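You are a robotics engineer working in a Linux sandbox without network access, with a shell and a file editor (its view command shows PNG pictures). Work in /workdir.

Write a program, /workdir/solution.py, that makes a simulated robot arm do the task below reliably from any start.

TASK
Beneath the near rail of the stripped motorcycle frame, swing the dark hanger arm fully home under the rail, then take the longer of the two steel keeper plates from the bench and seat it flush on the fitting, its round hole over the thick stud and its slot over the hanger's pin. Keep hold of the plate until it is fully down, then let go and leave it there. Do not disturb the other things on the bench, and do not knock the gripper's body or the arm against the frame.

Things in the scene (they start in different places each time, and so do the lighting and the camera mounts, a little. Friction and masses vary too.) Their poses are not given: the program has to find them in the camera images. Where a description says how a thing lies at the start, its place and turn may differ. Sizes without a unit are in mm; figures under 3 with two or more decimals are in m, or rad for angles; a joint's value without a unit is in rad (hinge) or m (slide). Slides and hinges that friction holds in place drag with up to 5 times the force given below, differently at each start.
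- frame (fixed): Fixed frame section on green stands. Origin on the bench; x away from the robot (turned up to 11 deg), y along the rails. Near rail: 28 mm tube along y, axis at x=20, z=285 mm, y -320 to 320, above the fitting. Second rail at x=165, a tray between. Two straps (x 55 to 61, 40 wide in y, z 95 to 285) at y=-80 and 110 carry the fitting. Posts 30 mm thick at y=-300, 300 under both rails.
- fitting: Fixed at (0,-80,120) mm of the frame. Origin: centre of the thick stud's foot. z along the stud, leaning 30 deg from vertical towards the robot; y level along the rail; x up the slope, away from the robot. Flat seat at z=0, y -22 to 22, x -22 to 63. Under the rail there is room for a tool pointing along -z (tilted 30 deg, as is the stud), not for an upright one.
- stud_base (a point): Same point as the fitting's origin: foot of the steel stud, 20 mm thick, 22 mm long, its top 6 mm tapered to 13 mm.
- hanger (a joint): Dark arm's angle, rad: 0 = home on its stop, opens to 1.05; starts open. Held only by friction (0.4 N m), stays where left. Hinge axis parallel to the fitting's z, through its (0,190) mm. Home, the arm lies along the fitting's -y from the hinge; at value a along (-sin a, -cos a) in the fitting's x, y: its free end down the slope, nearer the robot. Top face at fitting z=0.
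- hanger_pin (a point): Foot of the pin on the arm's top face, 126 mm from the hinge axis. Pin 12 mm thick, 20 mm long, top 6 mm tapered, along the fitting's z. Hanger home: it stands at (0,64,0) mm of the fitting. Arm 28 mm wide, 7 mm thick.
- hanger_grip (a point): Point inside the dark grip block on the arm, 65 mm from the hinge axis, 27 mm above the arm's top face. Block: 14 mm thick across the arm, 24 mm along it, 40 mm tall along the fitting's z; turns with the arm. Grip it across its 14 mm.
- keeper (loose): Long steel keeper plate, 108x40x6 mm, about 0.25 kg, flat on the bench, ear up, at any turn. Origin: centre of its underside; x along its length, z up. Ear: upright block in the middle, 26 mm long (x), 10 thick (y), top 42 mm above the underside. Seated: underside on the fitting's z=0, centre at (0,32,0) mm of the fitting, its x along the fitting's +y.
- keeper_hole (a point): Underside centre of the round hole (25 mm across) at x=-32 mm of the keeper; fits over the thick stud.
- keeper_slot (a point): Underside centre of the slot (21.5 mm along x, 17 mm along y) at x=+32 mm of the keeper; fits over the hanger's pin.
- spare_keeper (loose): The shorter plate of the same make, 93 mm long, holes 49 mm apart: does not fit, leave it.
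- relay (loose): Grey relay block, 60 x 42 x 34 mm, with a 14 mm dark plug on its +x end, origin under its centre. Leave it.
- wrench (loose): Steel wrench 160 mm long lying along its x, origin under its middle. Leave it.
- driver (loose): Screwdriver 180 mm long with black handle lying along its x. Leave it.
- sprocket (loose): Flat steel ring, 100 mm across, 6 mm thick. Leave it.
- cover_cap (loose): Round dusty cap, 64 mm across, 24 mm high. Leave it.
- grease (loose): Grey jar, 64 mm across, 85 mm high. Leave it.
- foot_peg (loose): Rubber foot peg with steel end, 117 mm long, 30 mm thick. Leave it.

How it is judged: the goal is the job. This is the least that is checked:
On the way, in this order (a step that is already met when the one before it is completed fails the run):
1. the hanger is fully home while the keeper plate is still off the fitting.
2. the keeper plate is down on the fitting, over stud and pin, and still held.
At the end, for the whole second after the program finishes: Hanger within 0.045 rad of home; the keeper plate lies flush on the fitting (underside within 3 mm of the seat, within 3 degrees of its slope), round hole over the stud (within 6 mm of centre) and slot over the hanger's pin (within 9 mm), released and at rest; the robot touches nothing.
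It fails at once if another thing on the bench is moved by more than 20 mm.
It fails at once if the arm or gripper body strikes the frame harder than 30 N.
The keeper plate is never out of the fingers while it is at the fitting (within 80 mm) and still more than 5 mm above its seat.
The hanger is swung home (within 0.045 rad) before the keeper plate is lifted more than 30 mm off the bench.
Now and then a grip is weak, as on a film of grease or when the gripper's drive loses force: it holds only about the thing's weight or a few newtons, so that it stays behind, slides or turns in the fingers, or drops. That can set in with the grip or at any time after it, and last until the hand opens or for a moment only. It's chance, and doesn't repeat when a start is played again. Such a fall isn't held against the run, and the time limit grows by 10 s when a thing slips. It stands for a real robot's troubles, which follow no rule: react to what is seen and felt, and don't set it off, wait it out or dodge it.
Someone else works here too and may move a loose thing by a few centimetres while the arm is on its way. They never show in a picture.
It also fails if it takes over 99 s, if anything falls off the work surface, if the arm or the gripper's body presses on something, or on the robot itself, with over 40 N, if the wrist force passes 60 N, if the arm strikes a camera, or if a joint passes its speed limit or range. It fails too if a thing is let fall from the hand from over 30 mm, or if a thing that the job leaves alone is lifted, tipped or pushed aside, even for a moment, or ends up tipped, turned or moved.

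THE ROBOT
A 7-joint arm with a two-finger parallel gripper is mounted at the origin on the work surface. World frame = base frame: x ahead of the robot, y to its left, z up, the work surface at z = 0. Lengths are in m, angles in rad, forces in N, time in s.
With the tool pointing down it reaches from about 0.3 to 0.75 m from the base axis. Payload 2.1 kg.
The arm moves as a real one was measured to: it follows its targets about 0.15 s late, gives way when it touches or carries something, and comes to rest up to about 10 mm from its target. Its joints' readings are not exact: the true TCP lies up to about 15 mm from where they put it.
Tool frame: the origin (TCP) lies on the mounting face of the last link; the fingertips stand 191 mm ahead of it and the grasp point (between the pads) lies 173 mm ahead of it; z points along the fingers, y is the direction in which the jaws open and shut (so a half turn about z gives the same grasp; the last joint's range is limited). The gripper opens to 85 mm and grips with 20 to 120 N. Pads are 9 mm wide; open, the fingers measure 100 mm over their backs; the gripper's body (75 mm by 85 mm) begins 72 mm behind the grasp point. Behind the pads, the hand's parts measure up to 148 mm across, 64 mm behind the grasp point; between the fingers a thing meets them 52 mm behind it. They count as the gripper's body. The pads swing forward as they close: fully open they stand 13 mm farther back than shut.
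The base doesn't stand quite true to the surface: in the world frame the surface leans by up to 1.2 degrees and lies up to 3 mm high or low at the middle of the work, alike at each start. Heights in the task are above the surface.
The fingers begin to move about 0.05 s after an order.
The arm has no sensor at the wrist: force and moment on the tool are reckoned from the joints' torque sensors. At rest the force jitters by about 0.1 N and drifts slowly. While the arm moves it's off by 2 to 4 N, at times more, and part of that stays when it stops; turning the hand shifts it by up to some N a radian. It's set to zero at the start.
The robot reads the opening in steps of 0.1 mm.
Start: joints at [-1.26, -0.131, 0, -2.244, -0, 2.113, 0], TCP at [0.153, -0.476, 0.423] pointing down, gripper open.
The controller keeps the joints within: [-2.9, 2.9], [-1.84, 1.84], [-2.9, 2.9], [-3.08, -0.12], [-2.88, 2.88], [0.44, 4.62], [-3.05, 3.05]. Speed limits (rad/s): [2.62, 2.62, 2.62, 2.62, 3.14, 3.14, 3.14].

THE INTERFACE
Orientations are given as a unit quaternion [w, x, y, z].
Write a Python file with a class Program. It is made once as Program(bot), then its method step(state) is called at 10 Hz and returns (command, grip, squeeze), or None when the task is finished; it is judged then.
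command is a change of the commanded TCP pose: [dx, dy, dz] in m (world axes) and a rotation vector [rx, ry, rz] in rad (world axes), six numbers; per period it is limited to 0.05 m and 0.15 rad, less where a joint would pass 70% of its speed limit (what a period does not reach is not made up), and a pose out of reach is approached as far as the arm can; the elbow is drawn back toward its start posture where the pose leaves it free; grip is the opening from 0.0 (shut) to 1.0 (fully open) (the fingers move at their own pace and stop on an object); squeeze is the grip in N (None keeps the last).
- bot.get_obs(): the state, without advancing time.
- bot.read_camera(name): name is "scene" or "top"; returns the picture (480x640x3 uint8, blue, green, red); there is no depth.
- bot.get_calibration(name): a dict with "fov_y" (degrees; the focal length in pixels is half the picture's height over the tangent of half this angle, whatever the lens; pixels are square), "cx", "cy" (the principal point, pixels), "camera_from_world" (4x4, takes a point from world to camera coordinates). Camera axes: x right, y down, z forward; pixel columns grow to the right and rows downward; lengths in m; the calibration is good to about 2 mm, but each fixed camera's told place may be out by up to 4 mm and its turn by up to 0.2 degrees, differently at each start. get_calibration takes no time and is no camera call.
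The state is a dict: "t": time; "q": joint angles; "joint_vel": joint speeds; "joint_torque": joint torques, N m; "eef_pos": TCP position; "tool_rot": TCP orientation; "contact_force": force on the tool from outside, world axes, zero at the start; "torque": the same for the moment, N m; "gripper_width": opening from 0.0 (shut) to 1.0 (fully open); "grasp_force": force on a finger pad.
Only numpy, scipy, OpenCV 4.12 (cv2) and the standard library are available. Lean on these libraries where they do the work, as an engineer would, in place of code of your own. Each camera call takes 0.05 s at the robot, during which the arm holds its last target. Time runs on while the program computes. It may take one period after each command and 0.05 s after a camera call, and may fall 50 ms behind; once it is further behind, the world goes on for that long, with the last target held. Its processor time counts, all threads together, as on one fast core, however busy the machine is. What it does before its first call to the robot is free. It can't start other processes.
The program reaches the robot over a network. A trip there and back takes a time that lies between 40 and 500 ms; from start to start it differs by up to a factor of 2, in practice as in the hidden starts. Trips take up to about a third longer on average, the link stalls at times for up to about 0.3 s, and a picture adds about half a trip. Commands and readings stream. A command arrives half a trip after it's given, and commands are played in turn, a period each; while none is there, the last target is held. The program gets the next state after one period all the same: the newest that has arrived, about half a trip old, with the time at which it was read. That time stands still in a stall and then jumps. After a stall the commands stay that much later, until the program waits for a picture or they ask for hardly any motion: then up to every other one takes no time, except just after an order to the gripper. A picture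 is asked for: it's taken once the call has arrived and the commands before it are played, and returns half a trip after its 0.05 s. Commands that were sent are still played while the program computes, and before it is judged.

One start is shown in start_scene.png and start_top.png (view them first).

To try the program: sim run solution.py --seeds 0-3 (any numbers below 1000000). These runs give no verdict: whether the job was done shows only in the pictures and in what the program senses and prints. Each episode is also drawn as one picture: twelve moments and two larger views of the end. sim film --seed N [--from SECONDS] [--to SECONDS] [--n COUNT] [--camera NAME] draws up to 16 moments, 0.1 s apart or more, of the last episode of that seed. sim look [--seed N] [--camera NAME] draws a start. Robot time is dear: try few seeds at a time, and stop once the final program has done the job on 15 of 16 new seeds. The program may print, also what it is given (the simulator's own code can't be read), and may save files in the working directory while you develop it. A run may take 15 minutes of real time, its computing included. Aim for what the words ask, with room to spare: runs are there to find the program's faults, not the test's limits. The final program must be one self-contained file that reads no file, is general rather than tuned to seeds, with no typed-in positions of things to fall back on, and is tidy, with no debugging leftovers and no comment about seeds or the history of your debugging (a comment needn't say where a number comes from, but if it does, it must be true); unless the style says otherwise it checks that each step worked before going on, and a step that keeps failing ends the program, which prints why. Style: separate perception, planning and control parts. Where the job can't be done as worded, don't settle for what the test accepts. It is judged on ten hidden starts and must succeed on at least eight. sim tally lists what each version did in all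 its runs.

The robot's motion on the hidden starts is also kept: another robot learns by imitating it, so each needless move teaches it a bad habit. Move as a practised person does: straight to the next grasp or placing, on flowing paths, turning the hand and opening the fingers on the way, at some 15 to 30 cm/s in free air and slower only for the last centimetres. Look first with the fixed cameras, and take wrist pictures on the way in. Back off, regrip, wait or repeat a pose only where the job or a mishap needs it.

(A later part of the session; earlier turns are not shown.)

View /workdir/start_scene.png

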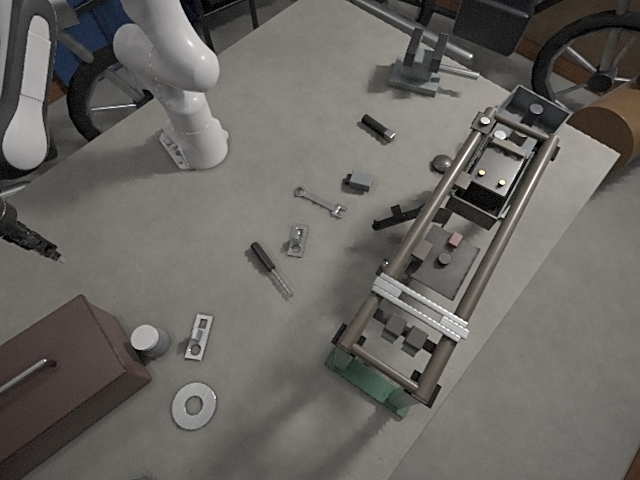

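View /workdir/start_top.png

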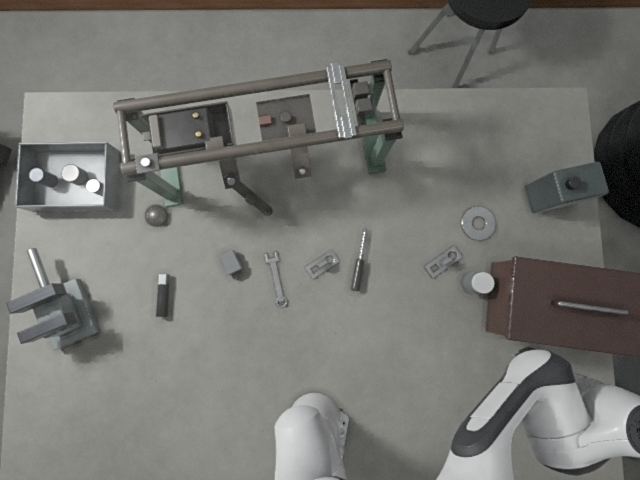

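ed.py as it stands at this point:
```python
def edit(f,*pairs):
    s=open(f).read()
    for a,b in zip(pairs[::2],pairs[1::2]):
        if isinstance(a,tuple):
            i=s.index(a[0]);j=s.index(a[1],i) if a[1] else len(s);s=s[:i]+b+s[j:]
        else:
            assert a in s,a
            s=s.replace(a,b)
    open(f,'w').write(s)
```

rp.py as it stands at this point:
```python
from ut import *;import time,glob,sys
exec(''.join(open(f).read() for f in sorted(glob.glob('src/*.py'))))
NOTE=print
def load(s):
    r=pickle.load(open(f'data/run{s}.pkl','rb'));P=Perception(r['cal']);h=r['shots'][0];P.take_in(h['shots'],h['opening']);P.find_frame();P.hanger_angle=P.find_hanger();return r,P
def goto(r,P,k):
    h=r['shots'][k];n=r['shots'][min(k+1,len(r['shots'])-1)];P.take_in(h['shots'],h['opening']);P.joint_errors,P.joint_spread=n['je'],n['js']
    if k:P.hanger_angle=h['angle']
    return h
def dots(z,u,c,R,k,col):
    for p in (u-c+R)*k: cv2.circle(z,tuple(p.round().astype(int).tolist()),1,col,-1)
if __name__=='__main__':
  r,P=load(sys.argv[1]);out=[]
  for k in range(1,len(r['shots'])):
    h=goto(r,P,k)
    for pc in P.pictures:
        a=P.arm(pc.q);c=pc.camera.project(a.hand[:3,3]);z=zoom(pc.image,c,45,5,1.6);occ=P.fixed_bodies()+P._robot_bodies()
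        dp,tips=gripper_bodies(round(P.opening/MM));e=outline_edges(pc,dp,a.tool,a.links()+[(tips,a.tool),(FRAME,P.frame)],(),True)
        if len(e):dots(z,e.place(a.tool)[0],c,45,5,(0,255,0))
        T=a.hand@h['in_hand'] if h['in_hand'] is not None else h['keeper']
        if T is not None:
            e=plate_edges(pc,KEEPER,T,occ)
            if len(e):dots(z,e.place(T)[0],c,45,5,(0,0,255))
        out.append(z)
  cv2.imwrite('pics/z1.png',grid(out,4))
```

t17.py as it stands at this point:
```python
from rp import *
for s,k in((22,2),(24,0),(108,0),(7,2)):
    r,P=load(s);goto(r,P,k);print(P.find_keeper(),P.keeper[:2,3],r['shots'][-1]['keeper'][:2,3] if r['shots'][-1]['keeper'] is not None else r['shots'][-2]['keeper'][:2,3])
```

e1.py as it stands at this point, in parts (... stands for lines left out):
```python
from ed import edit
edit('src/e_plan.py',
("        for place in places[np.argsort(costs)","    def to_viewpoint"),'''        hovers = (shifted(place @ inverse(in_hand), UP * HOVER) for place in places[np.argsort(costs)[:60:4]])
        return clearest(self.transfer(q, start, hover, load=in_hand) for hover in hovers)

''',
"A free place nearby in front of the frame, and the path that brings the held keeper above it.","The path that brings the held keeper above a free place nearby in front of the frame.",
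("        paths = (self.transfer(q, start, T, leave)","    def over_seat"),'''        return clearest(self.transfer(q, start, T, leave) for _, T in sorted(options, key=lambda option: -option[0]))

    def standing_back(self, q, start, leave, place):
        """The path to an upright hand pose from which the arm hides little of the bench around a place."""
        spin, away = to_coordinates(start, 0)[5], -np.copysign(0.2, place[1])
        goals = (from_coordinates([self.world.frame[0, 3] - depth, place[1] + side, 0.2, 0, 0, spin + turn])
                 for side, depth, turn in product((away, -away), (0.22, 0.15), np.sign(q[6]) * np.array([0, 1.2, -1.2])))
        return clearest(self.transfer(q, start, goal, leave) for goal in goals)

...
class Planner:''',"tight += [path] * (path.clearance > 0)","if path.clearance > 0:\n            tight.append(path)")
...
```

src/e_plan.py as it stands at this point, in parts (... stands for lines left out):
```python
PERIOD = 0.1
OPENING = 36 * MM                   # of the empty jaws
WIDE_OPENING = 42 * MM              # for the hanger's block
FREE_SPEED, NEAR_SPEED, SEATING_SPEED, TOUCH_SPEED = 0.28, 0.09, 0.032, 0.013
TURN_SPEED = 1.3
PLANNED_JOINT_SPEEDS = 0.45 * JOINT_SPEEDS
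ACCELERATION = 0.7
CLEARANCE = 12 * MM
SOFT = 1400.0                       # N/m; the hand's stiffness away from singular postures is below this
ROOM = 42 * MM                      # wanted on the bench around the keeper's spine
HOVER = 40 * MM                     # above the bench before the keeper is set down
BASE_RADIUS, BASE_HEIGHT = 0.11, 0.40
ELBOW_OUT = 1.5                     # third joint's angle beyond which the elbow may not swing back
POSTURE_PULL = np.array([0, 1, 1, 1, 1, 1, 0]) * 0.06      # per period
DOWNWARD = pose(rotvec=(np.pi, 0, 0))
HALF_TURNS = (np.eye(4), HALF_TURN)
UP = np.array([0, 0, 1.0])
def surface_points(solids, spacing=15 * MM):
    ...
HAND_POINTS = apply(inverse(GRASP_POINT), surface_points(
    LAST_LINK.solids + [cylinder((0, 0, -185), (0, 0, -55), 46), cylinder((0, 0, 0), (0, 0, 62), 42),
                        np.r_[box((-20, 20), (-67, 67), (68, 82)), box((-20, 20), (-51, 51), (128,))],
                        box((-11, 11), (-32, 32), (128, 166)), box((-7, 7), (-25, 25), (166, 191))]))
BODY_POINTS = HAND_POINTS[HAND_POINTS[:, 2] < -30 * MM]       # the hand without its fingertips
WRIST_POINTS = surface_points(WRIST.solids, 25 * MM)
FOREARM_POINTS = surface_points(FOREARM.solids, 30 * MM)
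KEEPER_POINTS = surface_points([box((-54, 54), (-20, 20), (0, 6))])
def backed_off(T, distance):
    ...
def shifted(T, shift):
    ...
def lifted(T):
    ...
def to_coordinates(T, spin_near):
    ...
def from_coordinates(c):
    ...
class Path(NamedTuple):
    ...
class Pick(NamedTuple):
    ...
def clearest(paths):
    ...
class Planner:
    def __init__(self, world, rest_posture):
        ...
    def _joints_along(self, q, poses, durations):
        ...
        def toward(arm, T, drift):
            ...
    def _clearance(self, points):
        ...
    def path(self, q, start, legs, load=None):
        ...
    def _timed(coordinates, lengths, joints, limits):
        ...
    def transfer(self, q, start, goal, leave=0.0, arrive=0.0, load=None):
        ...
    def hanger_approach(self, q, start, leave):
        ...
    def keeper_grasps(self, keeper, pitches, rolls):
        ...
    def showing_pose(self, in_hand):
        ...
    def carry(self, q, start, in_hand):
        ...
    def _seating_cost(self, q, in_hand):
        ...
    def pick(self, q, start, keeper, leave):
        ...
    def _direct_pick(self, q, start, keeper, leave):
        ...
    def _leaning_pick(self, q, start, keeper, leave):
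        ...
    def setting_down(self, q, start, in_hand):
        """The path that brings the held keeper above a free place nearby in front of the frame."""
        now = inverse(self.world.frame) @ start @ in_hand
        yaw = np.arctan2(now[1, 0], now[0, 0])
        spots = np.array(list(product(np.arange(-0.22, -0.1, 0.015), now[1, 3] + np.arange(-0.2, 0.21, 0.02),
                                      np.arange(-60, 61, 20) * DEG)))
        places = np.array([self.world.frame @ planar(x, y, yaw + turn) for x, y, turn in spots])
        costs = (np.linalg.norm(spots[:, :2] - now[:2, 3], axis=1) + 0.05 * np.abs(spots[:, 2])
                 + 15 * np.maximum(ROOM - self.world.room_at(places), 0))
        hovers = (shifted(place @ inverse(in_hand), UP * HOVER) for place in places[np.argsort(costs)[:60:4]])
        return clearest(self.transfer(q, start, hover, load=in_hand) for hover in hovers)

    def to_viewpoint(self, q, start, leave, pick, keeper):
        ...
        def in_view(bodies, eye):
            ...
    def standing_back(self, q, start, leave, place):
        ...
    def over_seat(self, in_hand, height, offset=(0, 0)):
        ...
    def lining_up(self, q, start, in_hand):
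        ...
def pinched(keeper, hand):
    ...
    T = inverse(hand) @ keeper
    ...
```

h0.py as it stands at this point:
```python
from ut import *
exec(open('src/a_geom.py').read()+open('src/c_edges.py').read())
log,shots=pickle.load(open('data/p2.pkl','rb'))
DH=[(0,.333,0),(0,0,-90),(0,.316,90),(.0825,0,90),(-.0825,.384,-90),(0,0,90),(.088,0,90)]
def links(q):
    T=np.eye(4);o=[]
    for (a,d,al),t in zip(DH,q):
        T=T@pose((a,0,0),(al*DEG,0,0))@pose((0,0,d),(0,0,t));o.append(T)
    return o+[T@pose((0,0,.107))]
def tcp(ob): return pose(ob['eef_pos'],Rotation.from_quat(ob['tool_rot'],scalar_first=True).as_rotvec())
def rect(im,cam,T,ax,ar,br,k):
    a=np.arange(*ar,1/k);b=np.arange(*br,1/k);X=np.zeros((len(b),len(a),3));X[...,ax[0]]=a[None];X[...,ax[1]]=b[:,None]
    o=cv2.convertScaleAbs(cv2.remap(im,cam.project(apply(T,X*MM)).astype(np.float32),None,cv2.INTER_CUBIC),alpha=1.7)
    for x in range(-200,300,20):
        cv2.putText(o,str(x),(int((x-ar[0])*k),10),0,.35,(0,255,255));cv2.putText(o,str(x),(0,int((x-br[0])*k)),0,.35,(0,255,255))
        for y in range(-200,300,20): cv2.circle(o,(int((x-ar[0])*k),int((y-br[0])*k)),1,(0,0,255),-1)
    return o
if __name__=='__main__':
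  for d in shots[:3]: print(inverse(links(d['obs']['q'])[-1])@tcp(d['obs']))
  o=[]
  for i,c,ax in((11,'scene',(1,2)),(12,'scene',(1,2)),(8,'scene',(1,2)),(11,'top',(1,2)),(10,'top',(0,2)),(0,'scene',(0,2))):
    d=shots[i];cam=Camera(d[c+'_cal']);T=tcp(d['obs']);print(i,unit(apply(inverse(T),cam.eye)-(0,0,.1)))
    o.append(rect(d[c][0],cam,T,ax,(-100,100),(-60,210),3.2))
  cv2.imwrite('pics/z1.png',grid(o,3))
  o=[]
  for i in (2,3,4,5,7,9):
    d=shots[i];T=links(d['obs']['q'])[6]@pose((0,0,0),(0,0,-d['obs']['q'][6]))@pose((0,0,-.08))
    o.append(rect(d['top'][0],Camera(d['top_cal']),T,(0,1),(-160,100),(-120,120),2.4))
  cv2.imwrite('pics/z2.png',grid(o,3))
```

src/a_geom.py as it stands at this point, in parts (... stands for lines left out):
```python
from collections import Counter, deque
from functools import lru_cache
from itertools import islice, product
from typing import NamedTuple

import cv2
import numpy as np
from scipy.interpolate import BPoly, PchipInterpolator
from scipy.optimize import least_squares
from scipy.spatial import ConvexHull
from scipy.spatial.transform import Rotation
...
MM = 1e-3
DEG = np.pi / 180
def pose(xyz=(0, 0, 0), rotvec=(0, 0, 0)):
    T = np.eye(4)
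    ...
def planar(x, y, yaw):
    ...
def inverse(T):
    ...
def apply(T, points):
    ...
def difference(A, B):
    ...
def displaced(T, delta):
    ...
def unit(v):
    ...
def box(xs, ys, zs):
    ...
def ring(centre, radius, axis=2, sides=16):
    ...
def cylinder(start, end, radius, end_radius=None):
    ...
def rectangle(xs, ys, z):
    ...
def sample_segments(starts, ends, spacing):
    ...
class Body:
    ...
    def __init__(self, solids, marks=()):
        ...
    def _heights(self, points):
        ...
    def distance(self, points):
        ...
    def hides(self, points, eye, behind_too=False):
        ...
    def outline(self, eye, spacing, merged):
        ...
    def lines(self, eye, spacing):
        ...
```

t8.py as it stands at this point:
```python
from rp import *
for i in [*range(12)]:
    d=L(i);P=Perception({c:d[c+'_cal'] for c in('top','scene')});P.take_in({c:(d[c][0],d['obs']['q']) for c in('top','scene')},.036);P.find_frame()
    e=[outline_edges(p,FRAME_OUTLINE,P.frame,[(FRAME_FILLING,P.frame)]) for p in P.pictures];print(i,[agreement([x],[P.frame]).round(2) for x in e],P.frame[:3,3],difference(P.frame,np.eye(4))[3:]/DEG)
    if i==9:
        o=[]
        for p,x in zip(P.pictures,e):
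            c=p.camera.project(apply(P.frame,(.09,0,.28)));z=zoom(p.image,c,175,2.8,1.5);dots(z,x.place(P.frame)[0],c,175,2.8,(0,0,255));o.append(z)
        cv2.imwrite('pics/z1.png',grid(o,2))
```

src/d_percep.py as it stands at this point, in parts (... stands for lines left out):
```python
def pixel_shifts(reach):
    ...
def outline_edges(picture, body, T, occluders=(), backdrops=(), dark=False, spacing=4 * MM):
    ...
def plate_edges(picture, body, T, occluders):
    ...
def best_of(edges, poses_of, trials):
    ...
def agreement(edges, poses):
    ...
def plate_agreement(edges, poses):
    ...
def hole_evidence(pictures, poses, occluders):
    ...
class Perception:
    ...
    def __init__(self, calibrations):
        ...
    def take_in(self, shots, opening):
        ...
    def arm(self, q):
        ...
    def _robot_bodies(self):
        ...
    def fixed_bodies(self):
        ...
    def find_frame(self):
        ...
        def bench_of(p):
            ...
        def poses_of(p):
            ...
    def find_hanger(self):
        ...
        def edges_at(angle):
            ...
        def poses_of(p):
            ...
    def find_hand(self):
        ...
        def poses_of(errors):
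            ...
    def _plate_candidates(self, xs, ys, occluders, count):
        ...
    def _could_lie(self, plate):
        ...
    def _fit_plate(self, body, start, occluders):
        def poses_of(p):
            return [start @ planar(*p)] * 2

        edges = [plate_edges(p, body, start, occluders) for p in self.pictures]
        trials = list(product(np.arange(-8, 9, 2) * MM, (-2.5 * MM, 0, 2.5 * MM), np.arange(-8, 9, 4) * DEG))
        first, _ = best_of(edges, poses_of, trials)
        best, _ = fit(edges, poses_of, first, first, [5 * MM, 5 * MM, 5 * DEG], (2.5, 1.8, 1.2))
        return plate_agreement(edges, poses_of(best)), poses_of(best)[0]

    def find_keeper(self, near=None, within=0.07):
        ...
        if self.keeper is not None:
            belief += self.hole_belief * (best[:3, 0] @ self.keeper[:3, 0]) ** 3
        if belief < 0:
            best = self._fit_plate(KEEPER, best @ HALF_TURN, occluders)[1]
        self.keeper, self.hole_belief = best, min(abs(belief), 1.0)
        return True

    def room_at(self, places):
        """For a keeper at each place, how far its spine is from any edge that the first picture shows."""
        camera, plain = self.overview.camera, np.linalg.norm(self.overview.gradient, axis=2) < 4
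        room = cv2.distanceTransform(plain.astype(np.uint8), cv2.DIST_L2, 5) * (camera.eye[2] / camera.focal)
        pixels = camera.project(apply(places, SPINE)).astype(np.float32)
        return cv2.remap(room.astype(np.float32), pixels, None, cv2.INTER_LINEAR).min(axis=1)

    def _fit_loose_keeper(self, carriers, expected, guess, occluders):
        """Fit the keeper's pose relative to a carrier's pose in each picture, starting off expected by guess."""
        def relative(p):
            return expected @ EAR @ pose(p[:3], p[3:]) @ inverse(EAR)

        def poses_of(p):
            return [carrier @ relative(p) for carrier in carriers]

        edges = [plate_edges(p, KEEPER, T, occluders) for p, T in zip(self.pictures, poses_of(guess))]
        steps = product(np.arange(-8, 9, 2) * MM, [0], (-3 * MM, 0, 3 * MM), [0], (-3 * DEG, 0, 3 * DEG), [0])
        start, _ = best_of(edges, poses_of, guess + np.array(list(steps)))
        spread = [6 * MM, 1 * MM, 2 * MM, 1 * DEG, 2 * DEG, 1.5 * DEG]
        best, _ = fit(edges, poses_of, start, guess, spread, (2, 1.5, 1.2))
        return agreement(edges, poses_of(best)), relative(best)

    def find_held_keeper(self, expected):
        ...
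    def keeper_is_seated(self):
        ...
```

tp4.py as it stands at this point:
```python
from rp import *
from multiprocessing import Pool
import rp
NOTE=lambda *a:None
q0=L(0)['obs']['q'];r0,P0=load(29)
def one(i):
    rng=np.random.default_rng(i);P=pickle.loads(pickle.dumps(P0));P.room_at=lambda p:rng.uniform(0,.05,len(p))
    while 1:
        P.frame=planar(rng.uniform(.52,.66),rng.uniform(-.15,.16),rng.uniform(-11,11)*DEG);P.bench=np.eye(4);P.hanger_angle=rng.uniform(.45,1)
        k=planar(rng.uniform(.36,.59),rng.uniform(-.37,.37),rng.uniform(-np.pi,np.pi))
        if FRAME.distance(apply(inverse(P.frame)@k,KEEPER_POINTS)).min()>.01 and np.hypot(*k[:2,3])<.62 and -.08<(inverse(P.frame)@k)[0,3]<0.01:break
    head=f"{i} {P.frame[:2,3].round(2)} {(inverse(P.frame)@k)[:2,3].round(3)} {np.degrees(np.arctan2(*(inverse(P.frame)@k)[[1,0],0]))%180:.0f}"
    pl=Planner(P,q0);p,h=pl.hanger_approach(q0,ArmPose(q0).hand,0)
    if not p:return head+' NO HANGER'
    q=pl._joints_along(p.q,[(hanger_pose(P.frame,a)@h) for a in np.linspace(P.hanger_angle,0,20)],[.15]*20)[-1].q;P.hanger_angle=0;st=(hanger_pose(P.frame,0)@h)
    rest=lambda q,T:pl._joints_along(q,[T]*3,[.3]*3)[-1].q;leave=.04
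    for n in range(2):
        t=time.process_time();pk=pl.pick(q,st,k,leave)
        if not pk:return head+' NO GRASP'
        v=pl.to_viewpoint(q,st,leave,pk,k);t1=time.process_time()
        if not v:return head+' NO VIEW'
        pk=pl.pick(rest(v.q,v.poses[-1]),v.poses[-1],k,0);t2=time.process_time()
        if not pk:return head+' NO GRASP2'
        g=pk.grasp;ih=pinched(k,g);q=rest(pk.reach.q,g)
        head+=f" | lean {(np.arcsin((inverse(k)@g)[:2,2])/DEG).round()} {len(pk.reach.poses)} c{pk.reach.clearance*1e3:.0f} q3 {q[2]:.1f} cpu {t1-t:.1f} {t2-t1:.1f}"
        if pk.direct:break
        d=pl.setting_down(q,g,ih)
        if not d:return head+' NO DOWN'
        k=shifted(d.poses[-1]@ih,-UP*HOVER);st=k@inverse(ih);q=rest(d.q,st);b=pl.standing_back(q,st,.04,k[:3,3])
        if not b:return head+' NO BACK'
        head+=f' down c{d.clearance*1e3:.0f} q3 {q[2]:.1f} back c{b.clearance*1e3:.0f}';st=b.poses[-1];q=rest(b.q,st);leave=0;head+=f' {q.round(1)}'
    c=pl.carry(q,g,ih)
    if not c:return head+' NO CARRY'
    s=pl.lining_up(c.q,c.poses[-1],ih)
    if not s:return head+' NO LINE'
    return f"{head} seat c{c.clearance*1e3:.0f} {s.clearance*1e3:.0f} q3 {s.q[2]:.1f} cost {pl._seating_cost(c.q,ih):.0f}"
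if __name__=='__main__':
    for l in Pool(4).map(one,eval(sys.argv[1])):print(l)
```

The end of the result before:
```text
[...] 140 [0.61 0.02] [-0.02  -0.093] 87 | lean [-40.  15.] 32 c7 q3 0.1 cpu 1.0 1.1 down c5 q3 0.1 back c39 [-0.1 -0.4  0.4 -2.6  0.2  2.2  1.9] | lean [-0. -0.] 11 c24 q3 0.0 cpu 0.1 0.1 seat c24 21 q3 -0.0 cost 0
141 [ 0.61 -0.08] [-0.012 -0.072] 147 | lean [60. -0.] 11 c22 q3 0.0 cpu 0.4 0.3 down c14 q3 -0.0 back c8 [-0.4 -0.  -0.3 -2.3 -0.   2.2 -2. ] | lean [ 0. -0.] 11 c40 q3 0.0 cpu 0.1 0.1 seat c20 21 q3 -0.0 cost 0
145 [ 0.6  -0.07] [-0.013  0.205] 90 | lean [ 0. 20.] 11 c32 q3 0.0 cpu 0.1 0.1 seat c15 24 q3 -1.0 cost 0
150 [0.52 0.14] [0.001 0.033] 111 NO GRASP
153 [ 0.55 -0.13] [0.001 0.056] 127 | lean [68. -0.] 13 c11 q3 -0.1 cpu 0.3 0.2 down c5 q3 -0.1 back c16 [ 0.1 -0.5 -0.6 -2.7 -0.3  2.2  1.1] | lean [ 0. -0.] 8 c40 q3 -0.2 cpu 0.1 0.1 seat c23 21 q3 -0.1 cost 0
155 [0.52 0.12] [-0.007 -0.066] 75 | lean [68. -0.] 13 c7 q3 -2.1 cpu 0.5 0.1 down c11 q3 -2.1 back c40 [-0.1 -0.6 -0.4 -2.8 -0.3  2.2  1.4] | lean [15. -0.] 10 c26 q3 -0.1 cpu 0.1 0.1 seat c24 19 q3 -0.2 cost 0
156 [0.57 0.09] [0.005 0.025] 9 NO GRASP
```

```bash
cd /workdir && cat > e1.py <<'E'
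from ed import edit
edit('src/e_plan.py',
"        costs = (np.linalg.norm(spots[:, :2]","        wrists = apply(places @ inverse(in_hand), [(0, 0, -0.28)])[:, 0]\n        costs = (np.linalg.norm(spots[:, :2]",
"                 + 15 * np.maximum(ROOM","                 + 2 * np.maximum(0.36 - np.linalg.norm(wrists[:, :2], axis=1), 0)\n                 + 15 * np.maximum(ROOM",
"        return clearest(self.transfer(q, start, goal, leave) for goal in goals)","        paths = (self.transfer(q, start, goal, leave) for goal in goals)\n        return clearest(path for path in paths if path and path.q[5] < np.pi)",
"np.arange(-60, 61, 20) * DEG","np.arange(-80, 81, 20) * DEG")
E
python3 e1.py; OMP_NUM_THREADS=1 python3 tp4.py "[6,15,18,19,29,38,53,59,63,68,76,82,84,89,96,112,115,117,122,132,136,137,141,153,155]" | cut -c1-230
```

```text
6 [ 0.6  -0.04] [-0.015  0.141] 66 | lean [-28. -35.] 8 c15 q3 -0.2 cpu 0.3 0.1 down c13 q3 -0.3 back c40 [ 0.2 -0.5 -0.4 -2.7 -0.2  2.2  0.6] | lean [ 0. -0.] 10 c40 q3 -0.0 cpu 0.1 0.1 seat c12 21 q3 -0.3 cost 1
15 [ 0.57 -0.01] [-0.005  0.051] 149 | lean [-68.   7.] 11 c14 q3 -0.0 cpu 0.2 0.2 down c13 q3 -0.1 back c20 [ 0.2 -0.3 -0.6 -2.5 -0.2  2.2 -2.3] | lean [-0. -0.] 8 c15 q3 -0.1 cpu 0.1 0.1 seat c15 21 q3 -0.3 cost 0
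18 [0.58 0.07] [ 0.009 -0.024] 57 | lean [68. -4.] 13 c6 q3 -2.0 cpu 0.9 0.6 down c3 q3 -2.0 back c40 [ 0.  -0.5 -0.2 -2.7 -0.1  2.2 -1.3] | lean [ 0. -0.] 10 c26 q3 0.0 cpu 0.1 0.1 seat c13 21 q3 0.1 cost 4
19 [0.53 0.09] [-0.047 -0.115] 164 | lean [-28.  -0.] 11 c26 q3 -1.9 cpu 0.6 0.2 down c21 q3 -1.9 back c29 [ 1.  -0.6 -0.6 -2.8 -0.4  2.2 -1. ] | lean [15. -0.] 11 c25 q3 -0.1 cpu 0.1 0.1 seat c23 19 q3 -0.1 cost 0
29 [0.55 0.14] [-0.03  0.11] 57 | lean [-60.  10.] 11 c16 q3 0.5 cpu 0.3 0.1 NO BACK
38 [0.6  0.13] [-0.026 -0.105] 121 | lean [ 68. -11.] 11 c14 q3 -0.3 cpu 0.2 0.2 down c15 q3 -0.4 back c40 [ 0.8 -0.3 -0.3 -2.6 -0.1  2.3 -1.7] | lean [-0. -0.] 10 c32 q3 -0.2 cpu 0.1 0.1 seat c27 22 q3 0.3 cost 0
53 [0.53 0.11] [-0.013 -0.024] 1 | lean [40. -8.] 11 c18 q3 0.2 cpu 1.5 1.3 down c14 q3 0.2 back c7 [ 0.1 -0.4 -0.4 -2.6 -0.2  2.2 -2.3] | lean [15. -0.] 9 c40 q3 0.1 cpu 0.2 0.1 seat c22 19 q3 -0.3 cost 0
59 [0.59 0.01] [-0.011 -0.048] 180 | lean [-40.  -0.] 11 c21 q3 -2.0 cpu 1.8 0.5 down c15 q3 -2.2 back c21 [ 0.8 -0.4 -0.4 -2.6 -0.2  2.2 -0.2] | lean [ 0. -0.] 12 c28 q3 -0.2 cpu 0.1 0.1 seat c26 21 q3 0.0 cost 0
63 [ 0.57 -0.05] [-0.028 -0.037] 137 | lean [60. -0.] 11 c22 q3 2.0 cpu 0.4 0.2 down c18 q3 2.1 back c35 [-0.1 -0.5  0.4 -2.7  0.2  2.2 -1.6] | lean [-0. -0.] 12 c23 q3 0.0 cpu 0.1 0.1 seat c23 21 q3 0.0 cost 1
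68 [0.59 0.11] [-0.001  0.03 ] 43 | lean [-68. -11.] 12 c12 q3 -2.0 cpu 0.2 0.2 down c14 q3 -2.1 back c40 [ 0.1 -0.5 -0.3 -2.7 -0.2  2.2 -1.2] | lean [-0. -0.] 8 c20 q3 0.0 cpu 0.1 0.1 seat c21 22 q3 0.2 cost 1
76 [0.6  0.08] [-0.055 -0.075] 75 | lean [50. -0.] 15 c17 q3 -2.1 cpu 0.1 0.5 down c12 q3 -2.1 back c40 [ 0.6 -0.3 -0.2 -2.5 -0.1  2.3 -0.8] | lean [ 0. -0.] 10 c21 q3 -0.2 cpu 0.1 0.0 seat c21 21 q3 0.0 cost 0
82 [0.53 0.  ] [-0.043 -0.068] 79 | lean [68. -0.] 32 c23 q3 -2.2 cpu 0.4 0.1 down c12 q3 -2.1 back c40 [ 0.4 -0.6 -0.1 -2.8 -0.1  2.2  2. ] | lean [15. -0.] 10 c35 q3 -0.2 cpu 0.1 0.1 seat c27 19 q3 -0.2 cost 0
84 [ 0.57 -0.08] [-0.003  0.003] 129 | lean [-68. -14.] 12 c8 q3 -0.6 cpu 0.3 0.2 down c7 q3 -1.0 back c11 [ 2.1  0.8 -2.3 -2.7  0.7  2.  -2.4] | lean [ 0. -0.] 8 c24 q3 -0.4 cpu 0.1 0.1 seat c24 22 q3 -0.2 cost 0
89 [ 0.59 -0.1 ] [-0.024 -0.13 ] 166 | lean [40. -0.] 12 c21 q3 -2.2 cpu 0.7 0.5 down c15 q3 -2.1 back c40 [-0.5 -0.5  0.3 -2.7  0.2  2.2 -0. ] | lean [ 0. -0.] 13 c40 q3 0.0 cpu 0.1 0.1 seat c27 21 q3 0.0 cost 0
96 [0.56 0.07] [-0.016 -0.089] 109 | lean [ 50. -24.] 11 c7 q3 -2.1 cpu 0.3 0.2 down c7 q3 -2.0 back c34 [ 0.  -0.5 -0.4 -2.7 -0.2  2.2 -1.6] | lean [15. -0.] 11 c33 q3 -0.1 cpu 0.1 0.1 seat c20 19 q3 -0.4 cost 0
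112 [ 0.56 -0.12] [0.008 0.022] 152 | lean [-68.  11.] 11 c19 q3 -0.6 cpu 0.3 0.2 NO BACK
115 [0.58 0.06] [-0.015  0.057] 78 | lean [-40.  29.] 11 c2 q3 0.4 cpu 0.3 0.2 NO BACK
117 [ 0.54 -0.02] [-0.024 -0.072] 136 | lean [60. -0.] 12 c21 q3 -0.0 cpu 0.4 0.3 down c13 q3 -0.0 back c39 [ 0.5 -0.6 -0.2 -2.8 -0.1  2.2 -1.4] | lean [ 0. -0.] 11 c23 q3 -0.2 cpu 0.1 0.1 seat c23 22 q3 0.3 cost 7
122 [0.53 0.13] [-0.029 -0.028] 42 | lean [-60.  -0.] 9 c20 q3 0.4 cpu 0.6 0.3 NO BACK
132 [ 0.53 -0.02] [-0.003  0.015] 2 | lean [40. -0.] 33 c17 q3 -1.9 cpu 1.4 0.6 down c13 q3 -2.0 back c40 [ 0.  -0.6 -0.6 -2.7 -0.4  2.2 -1.3] | lean [15. -0.] 12 c32 q3 -0.2 cpu 0.1 0.1 seat c17 19 q3 -0.5 cost 0
136 [ 0.54 -0.13] [-0.005  0.133] 169 | lean [-40.  -0.] 13 c16 q3 2.1 cpu 0.9 0.4 down c11 q3 2.0 back c40 [-0.4 -0.6 -0.  -2.8 -0.   2.2 -2.5] | lean [ 0. -0.] 11 c40 q3 0.1 cpu 0.1 0.1 seat c13 22 q3 -0.4 cost 8
137 [0.53 0.1 ] [ 0.002 -0.117] 21 | lean [50. -0.] 11 c23 q3 -2.0 cpu 2.4 0.2 down c14 q3 -2.2 back c28 [ 0.7 -0.4 -0.3 -2.6 -0.1  2.2 -0.4] | lean [15. -0.] 17 c40 q3 -0.3 cpu 0.1 0.1 seat c23 19 q3 -0.5 cost 0
141 [ 0.61 -0.08] [-0.012 -0.072] 147 | lean [60. -0.] 11 c22 q3 0.0 cpu 0.4 0.3 down c14 q3 0.0 back c40 [ 0.4 -0.4 -0.1 -2.6 -0.1  2.3 -1.8] | lean [ 0. -0.] 10 c21 q3 -0.1 cpu 0.1 0.1 seat c21 21 q3 0.0 cost 0
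153 [ 0.55 -0.13] [0.001 0.056] 127 | lean [68. -0.] 13 c11 q3 -0.1 cpu 0.3 0.2 down c5 q3 -0.1 back c8 [ 0.2 -0.6 -0.5 -2.8 -0.4  2.2  1. ] | lean [-0. -0.] 10 c40 q3 -0.2 cpu 0.1 0.1 seat c13 21 q3 -0.2 cost 0
155 [0.52 0.12] [-0.007 -0.066] 75 | lean [68. -0.] 13 c7 q3 -2.1 cpu 0.5 0.1 down c11 q3 -2.1 back c40 [-0.1 -0.6 -0.4 -2.8 -0.3  2.2  1.4] | lean [15. -0.] 10 c26 q3 -0.1 cpu 0.1 0.1 seat c24 19 q3 -0.2 cost 0
```

```bash
cd /workdir && cat > e1.py <<'E'
from ed import edit
edit('src/e_plan.py',
("        paths = (self.transfer(q, start, goal, leave) for goal in goals)","\n    def over_seat"),"""        paths, fallbacks = tee(self.transfer(q, start, goal, leave) for goal in goals)
        return clearest(path for path in paths if path and path.q[5] < np.pi) or clearest(fallbacks)
""","from which the arm hides little of the bench around a place.\"\"\"","that hides little of the bench around a place, wrist bent down.\"\"\"")
edit('src/a_geom.py',"islice, product","islice, product, tee")
E
python3 e1.py; cat > t17.py <<'E'
from rp import *
r,P=load(129);goto(r,P,2);P.keeper=r['shots'][2]['keeper'];print(P.find_keeper(P.keeper[:3,3]),P.keeper[:2,3])
out=[]
for s in (29,125,7,24):
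    r,P=load(s);plain=np.linalg.norm(P.overview.gradient,axis=2)<4;im=P.overview.image.copy();room=cv2.distanceTransform(plain.astype(np.uint8),cv2.DIST_L2,5)*P.overview.camera.eye[2]/P.overview.camera.focal;im[room>ROOM,1]=220;im[~plain,2]=255;out.append(im)
    print(P.room_at(np.array([planar(.3,0,0),planar(.4,0,0)])))
cv2.imwrite('pics/z1.png',grid(out,2))
E
python3 t17.py
```

View /workdir/pics/z1.png

```text
False [0.5162 0.0405]
[0.0164 0.0232]
[0.0644 0.    ]
[0.0073 0.    ]
[0.0777 0.0108]
```

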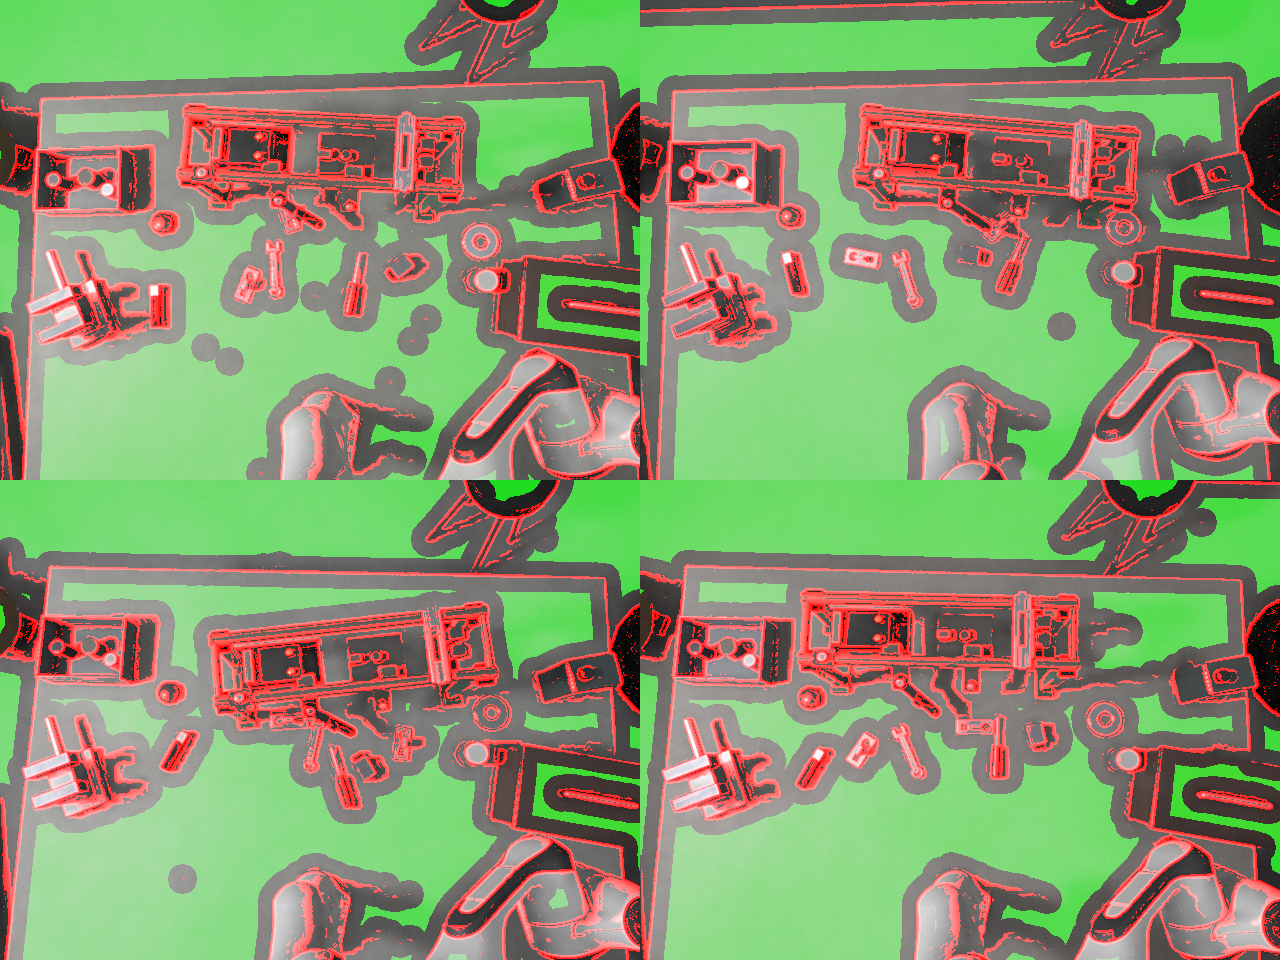

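```bash
cd /workdir && cat > e1.py <<'E'
from ed import edit
edit('src/d_percep.py',("    def room_at(","    def _fit_loose_keeper("),'''    def room_at(self, points):
        """How far each of rows of points on the bench is from any edge, specks aside, in the first picture."""
        camera, edges = self.overview.camera, np.linalg.norm(self.overview.gradient, axis=2) > 4
        _, labels, stats, _ = cv2.connectedComponentsWithStats(edges.astype(np.uint8))
        plain = ~edges | (stats[labels, cv2.CC_STAT_AREA] < 15)
        room = cv2.distanceTransform(plain.astype(np.uint8), cv2.DIST_L2, 5)
        pixels = camera.project(points).astype(np.float32)
        return cv2.remap(room, pixels, None, cv2.INTER_LINEAR).min(axis=1) * camera.eye[2] / camera.focal

''')
edit('src/e_plan.py',("        spots = np.array(list(product(np.arange(-0.22","        hovers = "),'''        spots = np.array(list(product(np.arange(-0.3, -0.1, 0.02), np.arange(-0.36, 0.37, 0.02),
                                      np.arange(-120, 121, 20) * DEG)))
        places = self.world.frame @ np.array([planar(x, y, yaw + turn) for x, y, turn in spots])
        axis = apply(inverse(in_hand), np.outer((0.06, 0.1, 0.14, 0.28), -UP))     # the hand's, up to the wrist
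        footprint = np.r_[SPINE, axis[axis[:, 2] < 0.09] * (1, 1, 0)]
        from_base = np.linalg.norm(apply(places, [(0, 0, 0), axis[-1]])[..., :2], axis=2).min(axis=1)
        costs = (np.linalg.norm(spots[:, :2] - now[:2, 3], axis=1) + 0.05 * np.abs(spots[:, 2])
                 + 2 * np.maximum(0.36 - from_base, 0)
                 + 20 * np.maximum(ROOM - self.world.room_at(apply(places, footprint)), 0))
''',"ROOM = 42 * MM ","ROOM = 38 * MM ")
edit('tp4.py',"P.room_at=lambda p:rng.uniform(0,.05,len(p))","pass")
E
python3 e1.py; cat > t17.py <<'E'
from rp import *
r,P=load(129);goto(r,P,2);k=r['shots'][2]['keeper'];occ=P.fixed_bodies()+P._robot_bodies()
for c in P._plate_candidates(*(k[:2,3][:,None]+(-.07,.07)),occ,3)+[k]:
    print(c[:2,3],np.arctan2(c[1,0],c[0,0]),[[round(float(P._fit_plate(b,s,occ)[0]),2) for s in (c,c@HALF_TURN)] for b in (KEEPER,SPARE)])
k=r['shots'][4]['keeper'];print(k[:2,3],np.arctan2(k[1,0],k[0,0]));print([(plate_edges(p,KEEPER,k,occ).alignment([k]).mean(),len(plate_edges(p,KEEPER,k,occ))) for p in P.pictures])
cv2.imwrite('pics/z1.png',grid([zoom(p.image,p.camera.project(k[:3,3]),40,8,1.5) for p in P.pictures],2))
E
python3 t17.py;  OMP_NUM_THREADS=1 python3 tp4.py "[6,15,18,19,29,38,53,59,63,68,76,82,84,89,96,112,115,117,122,132,136,137,141,153,155]" | cut -c1-230
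```

View /workdir/pics/z1.png

```text
[0.5162 0.043 ] 2.3562074915535822 [[0.32, 0.26], [0.21, 0.2]]
[0.5637 0.023 ] 0.5235865926460237 [[0.02, 0.02], [0.08, 0.08]]
[0.5037 0.0905] 1.0471872150650354 [[0.08, 0.06], [0.12, 0.1]]
[0.5162 0.0405] 2.3162711743509616 [[0.32, 0.26], [0.2, 0.2]]
[0.5189 0.0437] 2.447038541702204
[(np.float64(0.3928820697554106), 141), (np.float64(0.5473086706038968), 121)]
6 [ 0.6  -0.04] [-0.015  0.141] 66 | lean [-28. -35.] 8 c15 q3 -0.2 cpu 0.3 0.1 down c15 q3 -0.2 back c40 [ 0.  -0.4 -0.4 -2.6 -0.2  2.2  0.7] | lean [-0. -0.] 8 c40 q3 -0.0 cpu 0.1 0.1 seat c17 21 q3 -0.2 cost 0
15 [ 0.57 -0.01] [-0.005  0.051] 149 | lean [-68.   7.] 11 c14 q3 -0.0 cpu 0.2 0.2 down c14 q3 -0.1 back c40 [ 0.7 -0.4 -0.2 -2.7 -0.1  2.2 -1.5] | lean [-0. -0.] 8 c24 q3 -0.2 cpu 0.1 0.1 seat c20 21 q3 -0.3 cost 0
18 [0.58 0.07] [ 0.009 -0.024] 57 | lean [68. -4.] 13 c6 q3 -2.0 cpu 0.8 0.6 NO DOWN
19 [0.53 0.09] [-0.047 -0.115] 164 | lean [-28.  -0.] 11 c26 q3 -1.9 cpu 0.6 0.2 down c21 q3 -1.8 back c10 [ 0.5 -0.5 -1.  -2.5 -0.5  2.2 -2.2] | lean [15. -0.] 13 c13 q3 0.0 cpu 0.2 0.1 seat c14 19 q3 -0.1 cost 0
29 [0.55 0.14] [-0.03  0.11] 57 | lean [-60.  10.] 11 c16 q3 0.5 cpu 0.3 0.1 down c13 q3 0.1 back c40 [ 1.9 -0.6 -1.4 -2.3  2.5  4.2 -1.9] | lean [-15.  -0.] 11 c21 q3 0.5 cpu 1.6 0.3 seat c14 19 q3 0.3 cost 0
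38 [0.6  0.13] [-0.026 -0.105] 121 | lean [ 68. -11.] 11 c14 q3 -0.3 cpu 0.2 0.2 down c15 q3 -0.4 back c15 [ 0.7 -0.4 -0.3 -2.6 -0.2  2.2 -1.7] | lean [ 0. -0.] 10 c40 q3 -0.2 cpu 0.1 0.1 seat c20 22 q3 0.2 cost 0
53 [0.53 0.11] [-0.013 -0.024] 1 | lean [40. -8.] 11 c18 q3 0.2 cpu 1.5 1.3 down c14 q3 0.1 back c34 [-0.1 -0.6 -0.4 -2.7 -0.3  2.2 -2.1] | lean [15. -0.] 10 c30 q3 0.1 cpu 0.2 0.2 seat c18 19 q3 -0.2 cost 0
59 [0.59 0.01] [-0.011 -0.048] 180 | lean [-40.  -0.] 11 c21 q3 -2.0 cpu 1.8 0.5 down c15 q3 -2.0 back c40 [ 1.3 -0.5 -0.8 -2.6 -0.4  2.2  1.8] | lean [-0. -0.] 11 c29 q3 -0.5 cpu 0.1 0.1 seat c23 22 q3 -0.3 cost 4
63 [ 0.57 -0.05] [-0.028 -0.037] 137 | lean [60. -0.] 11 c22 q3 2.0 cpu 0.5 0.2 down c18 q3 2.0 back c40 [ 0.1 -0.4  0.4 -2.6  0.2  2.2 -1.7] | lean [ 0. -0.] 10 c20 q3 0.0 cpu 0.1 0.1 seat c20 21 q3 0.0 cost 1
68 [0.59 0.11] [-0.001  0.03 ] 43 | lean [-68. -11.] 12 c12 q3 -2.0 cpu 0.2 0.2 NO BACK
76 [0.6  0.08] [-0.055 -0.075] 75 | lean [50. -0.] 15 c17 q3 -2.1 cpu 0.2 0.5 down c12 q3 -2.1 back c40 [ 0.6 -0.3 -0.2 -2.5 -0.1  2.3 -0.8] | lean [ 0. -0.] 10 c25 q3 -0.2 cpu 0.1 0.1 seat c25 21 q3 0.0 cost 0
82 [0.53 0.  ] [-0.043 -0.068] 79 | lean [68. -0.] 32 c23 q3 -2.2 cpu 0.4 0.1 down c12 q3 -2.2 back c40 [-0.  -0.7 -0.  -2.9 -0.   2.2  2. ] | lean [15. -0.] 8 c40 q3 -0.3 cpu 0.1 0.1 seat c27 19 q3 -0.1 cost 0
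84 [ 0.57 -0.08] [-0.003  0.003] 129 | lean [-68. -14.] 12 c8 q3 -0.6 cpu 0.3 0.2 down c7 q3 -0.6 back c19 [ 1.3  0.5 -1.9 -2.4  0.5  2.1 -2.1] | lean [ 0. -0.] 15 c31 q3 -0.9 cpu 0.1 0.1 seat c15 22 q3 -1.5 cost 34
89 [ 0.59 -0.1 ] [-0.024 -0.13 ] 166 | lean [40. -0.] 12 c21 q3 -2.2 cpu 0.8 0.5 down c15 q3 -2.1 back c40 [-0.4 -0.4  0.  -2.6  0.   2.3 -0.1] | lean [ 0. -0.] 11 c40 q3 -0.0 cpu 0.1 0.1 seat c21 21 q3 0.1 cost 0
96 [0.56 0.07] [-0.016 -0.089] 109 | lean [ 50. -24.] 11 c7 q3 -2.1 cpu 0.3 0.2 down c7 q3 -2.1 back c4 [ 0.1 -0.5 -0.6 -2.6 -0.3  2.2 -2.1] | lean [15. -0.] 11 c32 q3 -0.1 cpu 0.1 0.1 seat c26 19 q3 -0.3 cost 0
112 [ 0.56 -0.12] [0.008 0.022] 152 | lean [-68.  11.] 11 c19 q3 -0.6 cpu 0.4 0.2 down c14 q3 -0.1 back c21 [ 1.4 -0.7 -1.4 -2.2  2.3  4.3 -1.7] | lean [-15.  -0.] 8 c30 q3 0.2 cpu 0.4 0.2 NO CARRY
115 [0.58 0.06] [-0.015  0.057] 78 | lean [-40.  29.] 11 c2 q3 0.4 cpu 0.3 0.2 down c1 q3 -0.2 back c35 [ 0.3  0.5 -1.  -1.8 -2.7  4.2  2.1] | lean [-15.  -0.] 10 c11 q3 -0.6 cpu 0.8 0.7 seat c16 19 q3 -1.6 cost 4
117 [ 0.54 -0.02] [-0.024 -0.072] 136 | lean [60. -0.] 12 c21 q3 -0.0 cpu 0.4 0.3 down c13 q3 -0.0 back c40 [ 0.7 -0.5 -0.1 -2.7 -0.1  2.2 -1.3] | lean [ 0. -0.] 11 c21 q3 -0.2 cpu 0.1 0.1 seat c13 21 q3 0.2 cost 7
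122 [0.53 0.13] [-0.029 -0.028] 42 | lean [-60.  -0.] 9 c20 q3 0.4 cpu 0.6 0.3 down c12 q3 0.1 back c6 [-1.3 -0.8  1.5 -2.2 -2.3  4.4  1.7] | lean [ 0. -0.] 10 c19 q3 1.9 cpu 0.6 0.4 down c19 q3 1.9 back c19 [-2.3 -0.8  1.4 -2.3 -
132 [ 0.53 -0.02] [-0.003  0.015] 2 | lean [40. -0.] 33 c17 q3 -1.9 cpu 1.4 0.7 down c13 q3 -1.9 back c10 [ 0.6 -0.5 -1.  -2.5 -0.5  2.2  1. ] | lean [-0. -0.] 11 c21 q3 -0.2 cpu 0.2 0.2 seat c12 22 q3 -0.5 cost 26
136 [ 0.54 -0.13] [-0.005  0.133] 169 | lean [-40.  -0.] 13 c16 q3 2.1 cpu 1.0 0.4 down c11 q3 1.9 back c40 [-0.5 -0.5 -0.  -2.7 -0.   2.2 -2.6] | lean [ 0. -0.] 10 c33 q3 0.1 cpu 0.2 0.1 seat c13 22 q3 -0.4 cost 8
137 [0.53 0.1 ] [ 0.002 -0.117] 21 | lean [50. -0.] 11 c23 q3 -2.0 cpu 2.5 0.2 down c13 q3 -2.1 back c40 [-0.  -0.6 -0.5 -2.7 -0.3  2.2 -1.5] | lean [15. -0.] 11 c35 q3 -0.2 cpu 0.1 0.1 seat c25 19 q3 -0.3 cost 0
141 [ 0.61 -0.08] [-0.012 -0.072] 147 | lean [60. -0.] 11 c22 q3 0.0 cpu 0.4 0.3 down c12 q3 0.1 back c40 [ 0.5 -0.3 -0.1 -2.6 -0.   2.3 -1.7] | lean [-0. -0.] 10 c36 q3 -0.1 cpu 0.1 0.1 seat c17 21 q3 -0.0 cost 0
153 [ 0.55 -0.13] [0.001 0.056] 127 | lean [68. -0.] 13 c11 q3 -0.1 cpu 0.3 0.2 NO DOWN
155 [0.52 0.12] [-0.007 -0.066] 75 | lean [68. -0.] 13 c7 q3 -2.1 cpu 0.5 0.1 down c11 q3 -2.2 back c40 [-0.  -0.7 -0.3 -2.8 -0.3  2.2  1.1] | lean [15. -0.] 9 c40 q3 -0.2 cpu 0.1 0.1 seat c22 19 q3 -0.4 cost 0
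```

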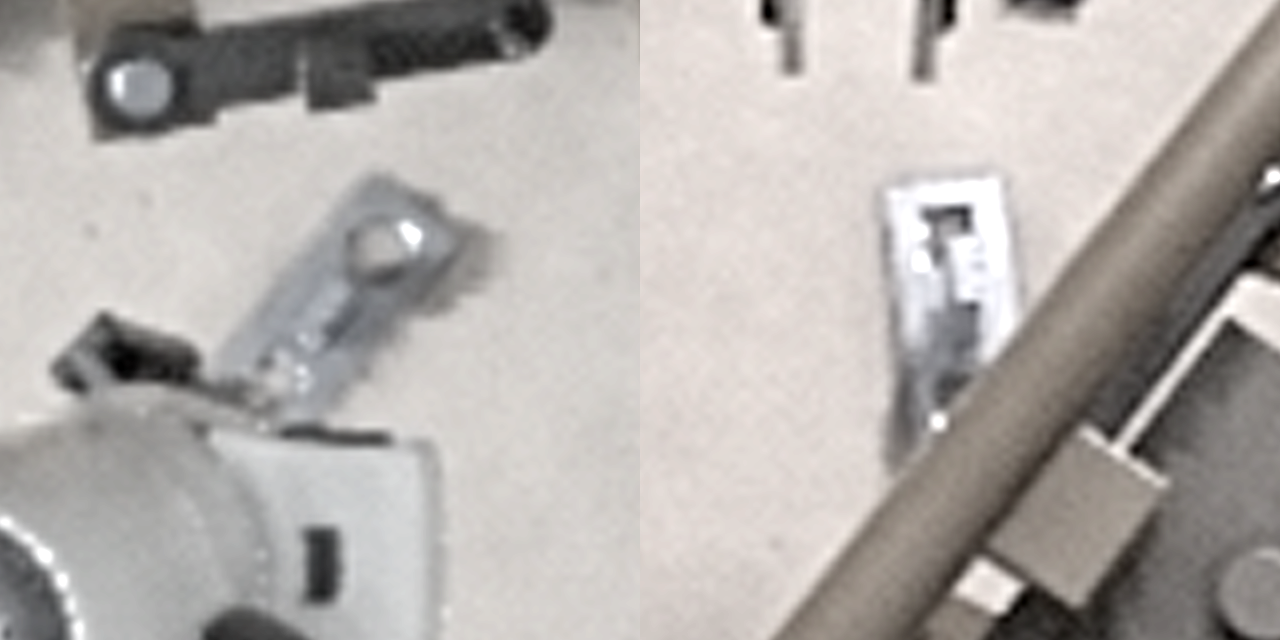

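```bash
cd /workdir && cp src/d_percep.py /tmp/d_old.py && cat > t18.py <<'E'
from rp import *
from multiprocessing import Pool
NOTE=lambda *a:None
def one(a):
    r,P=load(a[0]);goto(r,P,a[1]);t=time.process_time();ok=P.find_keeper();t=time.process_time()-t
    if not ok:return f'{a} NONE'
    E=[plate_edges(p,KEEPER,P.keeper,P.fixed_bodies()+P._robot_bodies()) for p in P.pictures]
    return f'{a} {plate_agreement(E,[P.keeper]*2):.2f} {P.keeper[:2,3].round(3)} {np.arctan2(P.keeper[1,0],P.keeper[0,0]):.2f} b{P.hole_belief:.2f} t{t:.2f}'
for l in Pool(4).map(one,[(s,k) for s in (0,4,7,8,108,125,129,*range(22,32)) for k in (0,2)]):print(l)
E
OMP_NUM_THREADS=1 python3 t18.py > /tmp/a.txt; cat > e1.py <<'E'
from ed import edit
edit('src/d_percep.py',("        trials = list(product(np.arange(-8, 9, 2) * MM, (-2.5","        return plate_agreement"),'''        coarse = list(product(np.arange(-8, 9, 2) * MM, np.arange(-4, 5, 2) * MM, np.arange(-9, 10, 3) * DEG))
        fine = list(product((-MM, 0, MM), (-MM, 0, MM), (-1.5 * DEG, 0, 1.5 * DEG)))
        first, _ = best_of(edges, poses_of, best_of(edges, poses_of, coarse)[0] + fine)
        best, _ = fit(edges, poses_of, first, first, [3 * MM, 3 * MM, 3 * DEG], (1.5, 1.2))
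''')
E
python3 e1.py; OMP_NUM_THREADS=1 python3 t18.py > /tmp/b.txt; paste /tmp/a.txt /tmp/b.txt
```

```text
(0, 0) 0.62 [0.528 0.144] -0.09 b1.00 t0.64	(0, 0) 0.62 [0.528 0.144] -0.09 b1.00 t0.70
(0, 2) 0.55 [0.528 0.144] -0.09 b1.00 t0.63	(0, 2) 0.55 [0.528 0.144] -0.09 b0.99 t0.70
(4, 0) 0.60 [0.429 0.083] 2.16 b0.90 t0.60	(4, 0) 0.60 [0.429 0.083] 2.17 b0.90 t0.71
(4, 2) 0.53 [0.429 0.083] 2.16 b0.62 t0.63	(4, 2) 0.53 [0.429 0.083] 2.17 b0.65 t0.72
(7, 0) 0.53 [0.492 0.091] -1.47 b0.56 t0.61	(7, 0) 0.53 [0.492 0.091] -1.46 b0.55 t0.70
(7, 2) 0.54 [0.492 0.092] -1.47 b0.56 t0.60	(7, 2) 0.54 [0.492 0.092] -1.47 b0.56 t0.72
(8, 0) 0.66 [ 0.492 -0.047] -2.48 b0.63 t0.63	(8, 0) 0.66 [ 0.492 -0.047] -2.48 b0.63 t0.72
(8, 2) 0.56 [ 0.501 -0.034] -2.49 b0.52 t0.61	(8, 2) 0.56 [ 0.501 -0.034] -2.49 b0.51 t0.71
(108, 0) 0.60 [0.539 0.007] -0.66 b0.44 t0.58	(108, 0) 0.60 [0.538 0.007] -0.66 b0.44 t0.71
(108, 2) 0.53 [ 0.524 -0.015] -0.65 b0.47 t0.65	(108, 2) 0.53 [ 0.524 -0.015] -0.65 b0.48 t0.71
(125, 0) NONE	(125, 0) NONE
(125, 2) 0.57 [ 0.543 -0.11 ] -0.83 b0.64 t0.61	(125, 2) 0.57 [ 0.543 -0.11 ] -0.83 b0.65 t0.67
(129, 0) 0.39 [0.519 0.044] 2.43 b0.40 t0.59	(129, 0) 0.41 [0.519 0.043] 2.43 b0.33 t0.69
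(129, 2) NONE	(129, 2) NONE
(22, 0) 0.75 [ 0.467 -0.126] -2.28 b0.88 t0.60	(22, 0) 0.75 [ 0.467 -0.126] -2.28 b0.88 t0.73
(22, 2) 0.68 [ 0.467 -0.126] -2.28 b0.49 t0.57	(22, 2) 0.69 [ 0.467 -0.126] -2.28 b0.50 t0.68
(23, 0) 0.64 [0.423 0.187] 1.21 b0.97 t0.59	(23, 0) 0.64 [0.423 0.187] 1.21 b0.97 t0.71
(23, 2) 0.62 [0.444 0.203] 1.21 b0.56 t0.57	(23, 2) 0.62 [0.444 0.203] 1.21 b0.56 t0.71
(24, 0) 0.73 [ 0.478 -0.04 ] 1.59 b1.00 t0.59	(24, 0) 0.73 [ 0.478 -0.04 ] 1.59 b1.00 t0.71
(24, 2) 0.63 [ 0.446 -0.055] 1.58 b1.00 t0.60	(24, 2) 0.63 [ 0.446 -0.055] 1.58 b1.00 t0.72
(25, 0) 0.68 [ 0.42  -0.248] 0.07 b0.67 t0.59	(25, 0) 0.68 [ 0.42  -0.248] 0.07 b0.67 t0.73
(25, 2) 0.63 [ 0.42  -0.248] 0.07 b0.58 t0.62	(25, 2) 0.63 [ 0.42  -0.248] 0.07 b0.57 t0.70
(26, 0) 0.62 [0.507 0.033] 0.41 b0.84 t0.64	(26, 0) 0.62 [0.507 0.033] 0.41 b0.84 t0.73
(26, 2) 0.52 [0.507 0.033] 0.41 b0.42 t0.62	(26, 2) 0.52 [0.507 0.033] 0.41 b0.42 t0.72
(27, 0) 0.72 [0.5   0.091] -1.37 b1.00 t0.60	(27, 0) 0.72 [0.5   0.091] -1.37 b1.00 t0.74
(27, 2) 0.66 [0.473 0.109] -1.37 b0.28 t0.57	(27, 2) 0.66 [0.473 0.109] -1.36 b0.28 t0.70
(28, 0) 0.70 [0.481 0.138] 0.48 b0.71 t0.61	(28, 0) 0.70 [0.481 0.138] 0.48 b0.71 t0.73
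(28, 2) 0.72 [0.481 0.139] 0.48 b0.41 t0.59	(28, 2) 0.72 [0.481 0.139] 0.48 b0.41 t0.73
(29, 0) 0.54 [0.582 0.096] -2.83 b0.31 t0.61	(29, 0) 0.54 [0.582 0.096] -2.83 b0.29 t0.75
(29, 2) 0.41 [0.582 0.096] -2.83 b0.19 t0.62	(29, 2) 0.40 [0.581 0.095] -2.84 b0.18 t0.71
(30, 0) 0.73 [ 0.495 -0.161] -0.46 b0.97 t0.60	(30, 0) 0.73 [ 0.495 -0.161] -0.47 b0.98 t0.74
(30, 2) 0.59 [ 0.494 -0.161] -0.46 b0.37 t0.58	(30, 2) 0.59 [ 0.494 -0.161] -0.46 b0.37 t0.72
(31, 0) 0.65 [ 0.472 -0.116] 2.69 b0.55 t0.61	(31, 0) 0.65 [ 0.472 -0.116] 2.69 b0.55 t0.75
(31, 2) 0.52 [ 0.472 -0.097] 2.69 b0.49 t0.60	(31, 2) 0.52 [ 0.472 -0.097] 2.69 b0.49 t0.74
```

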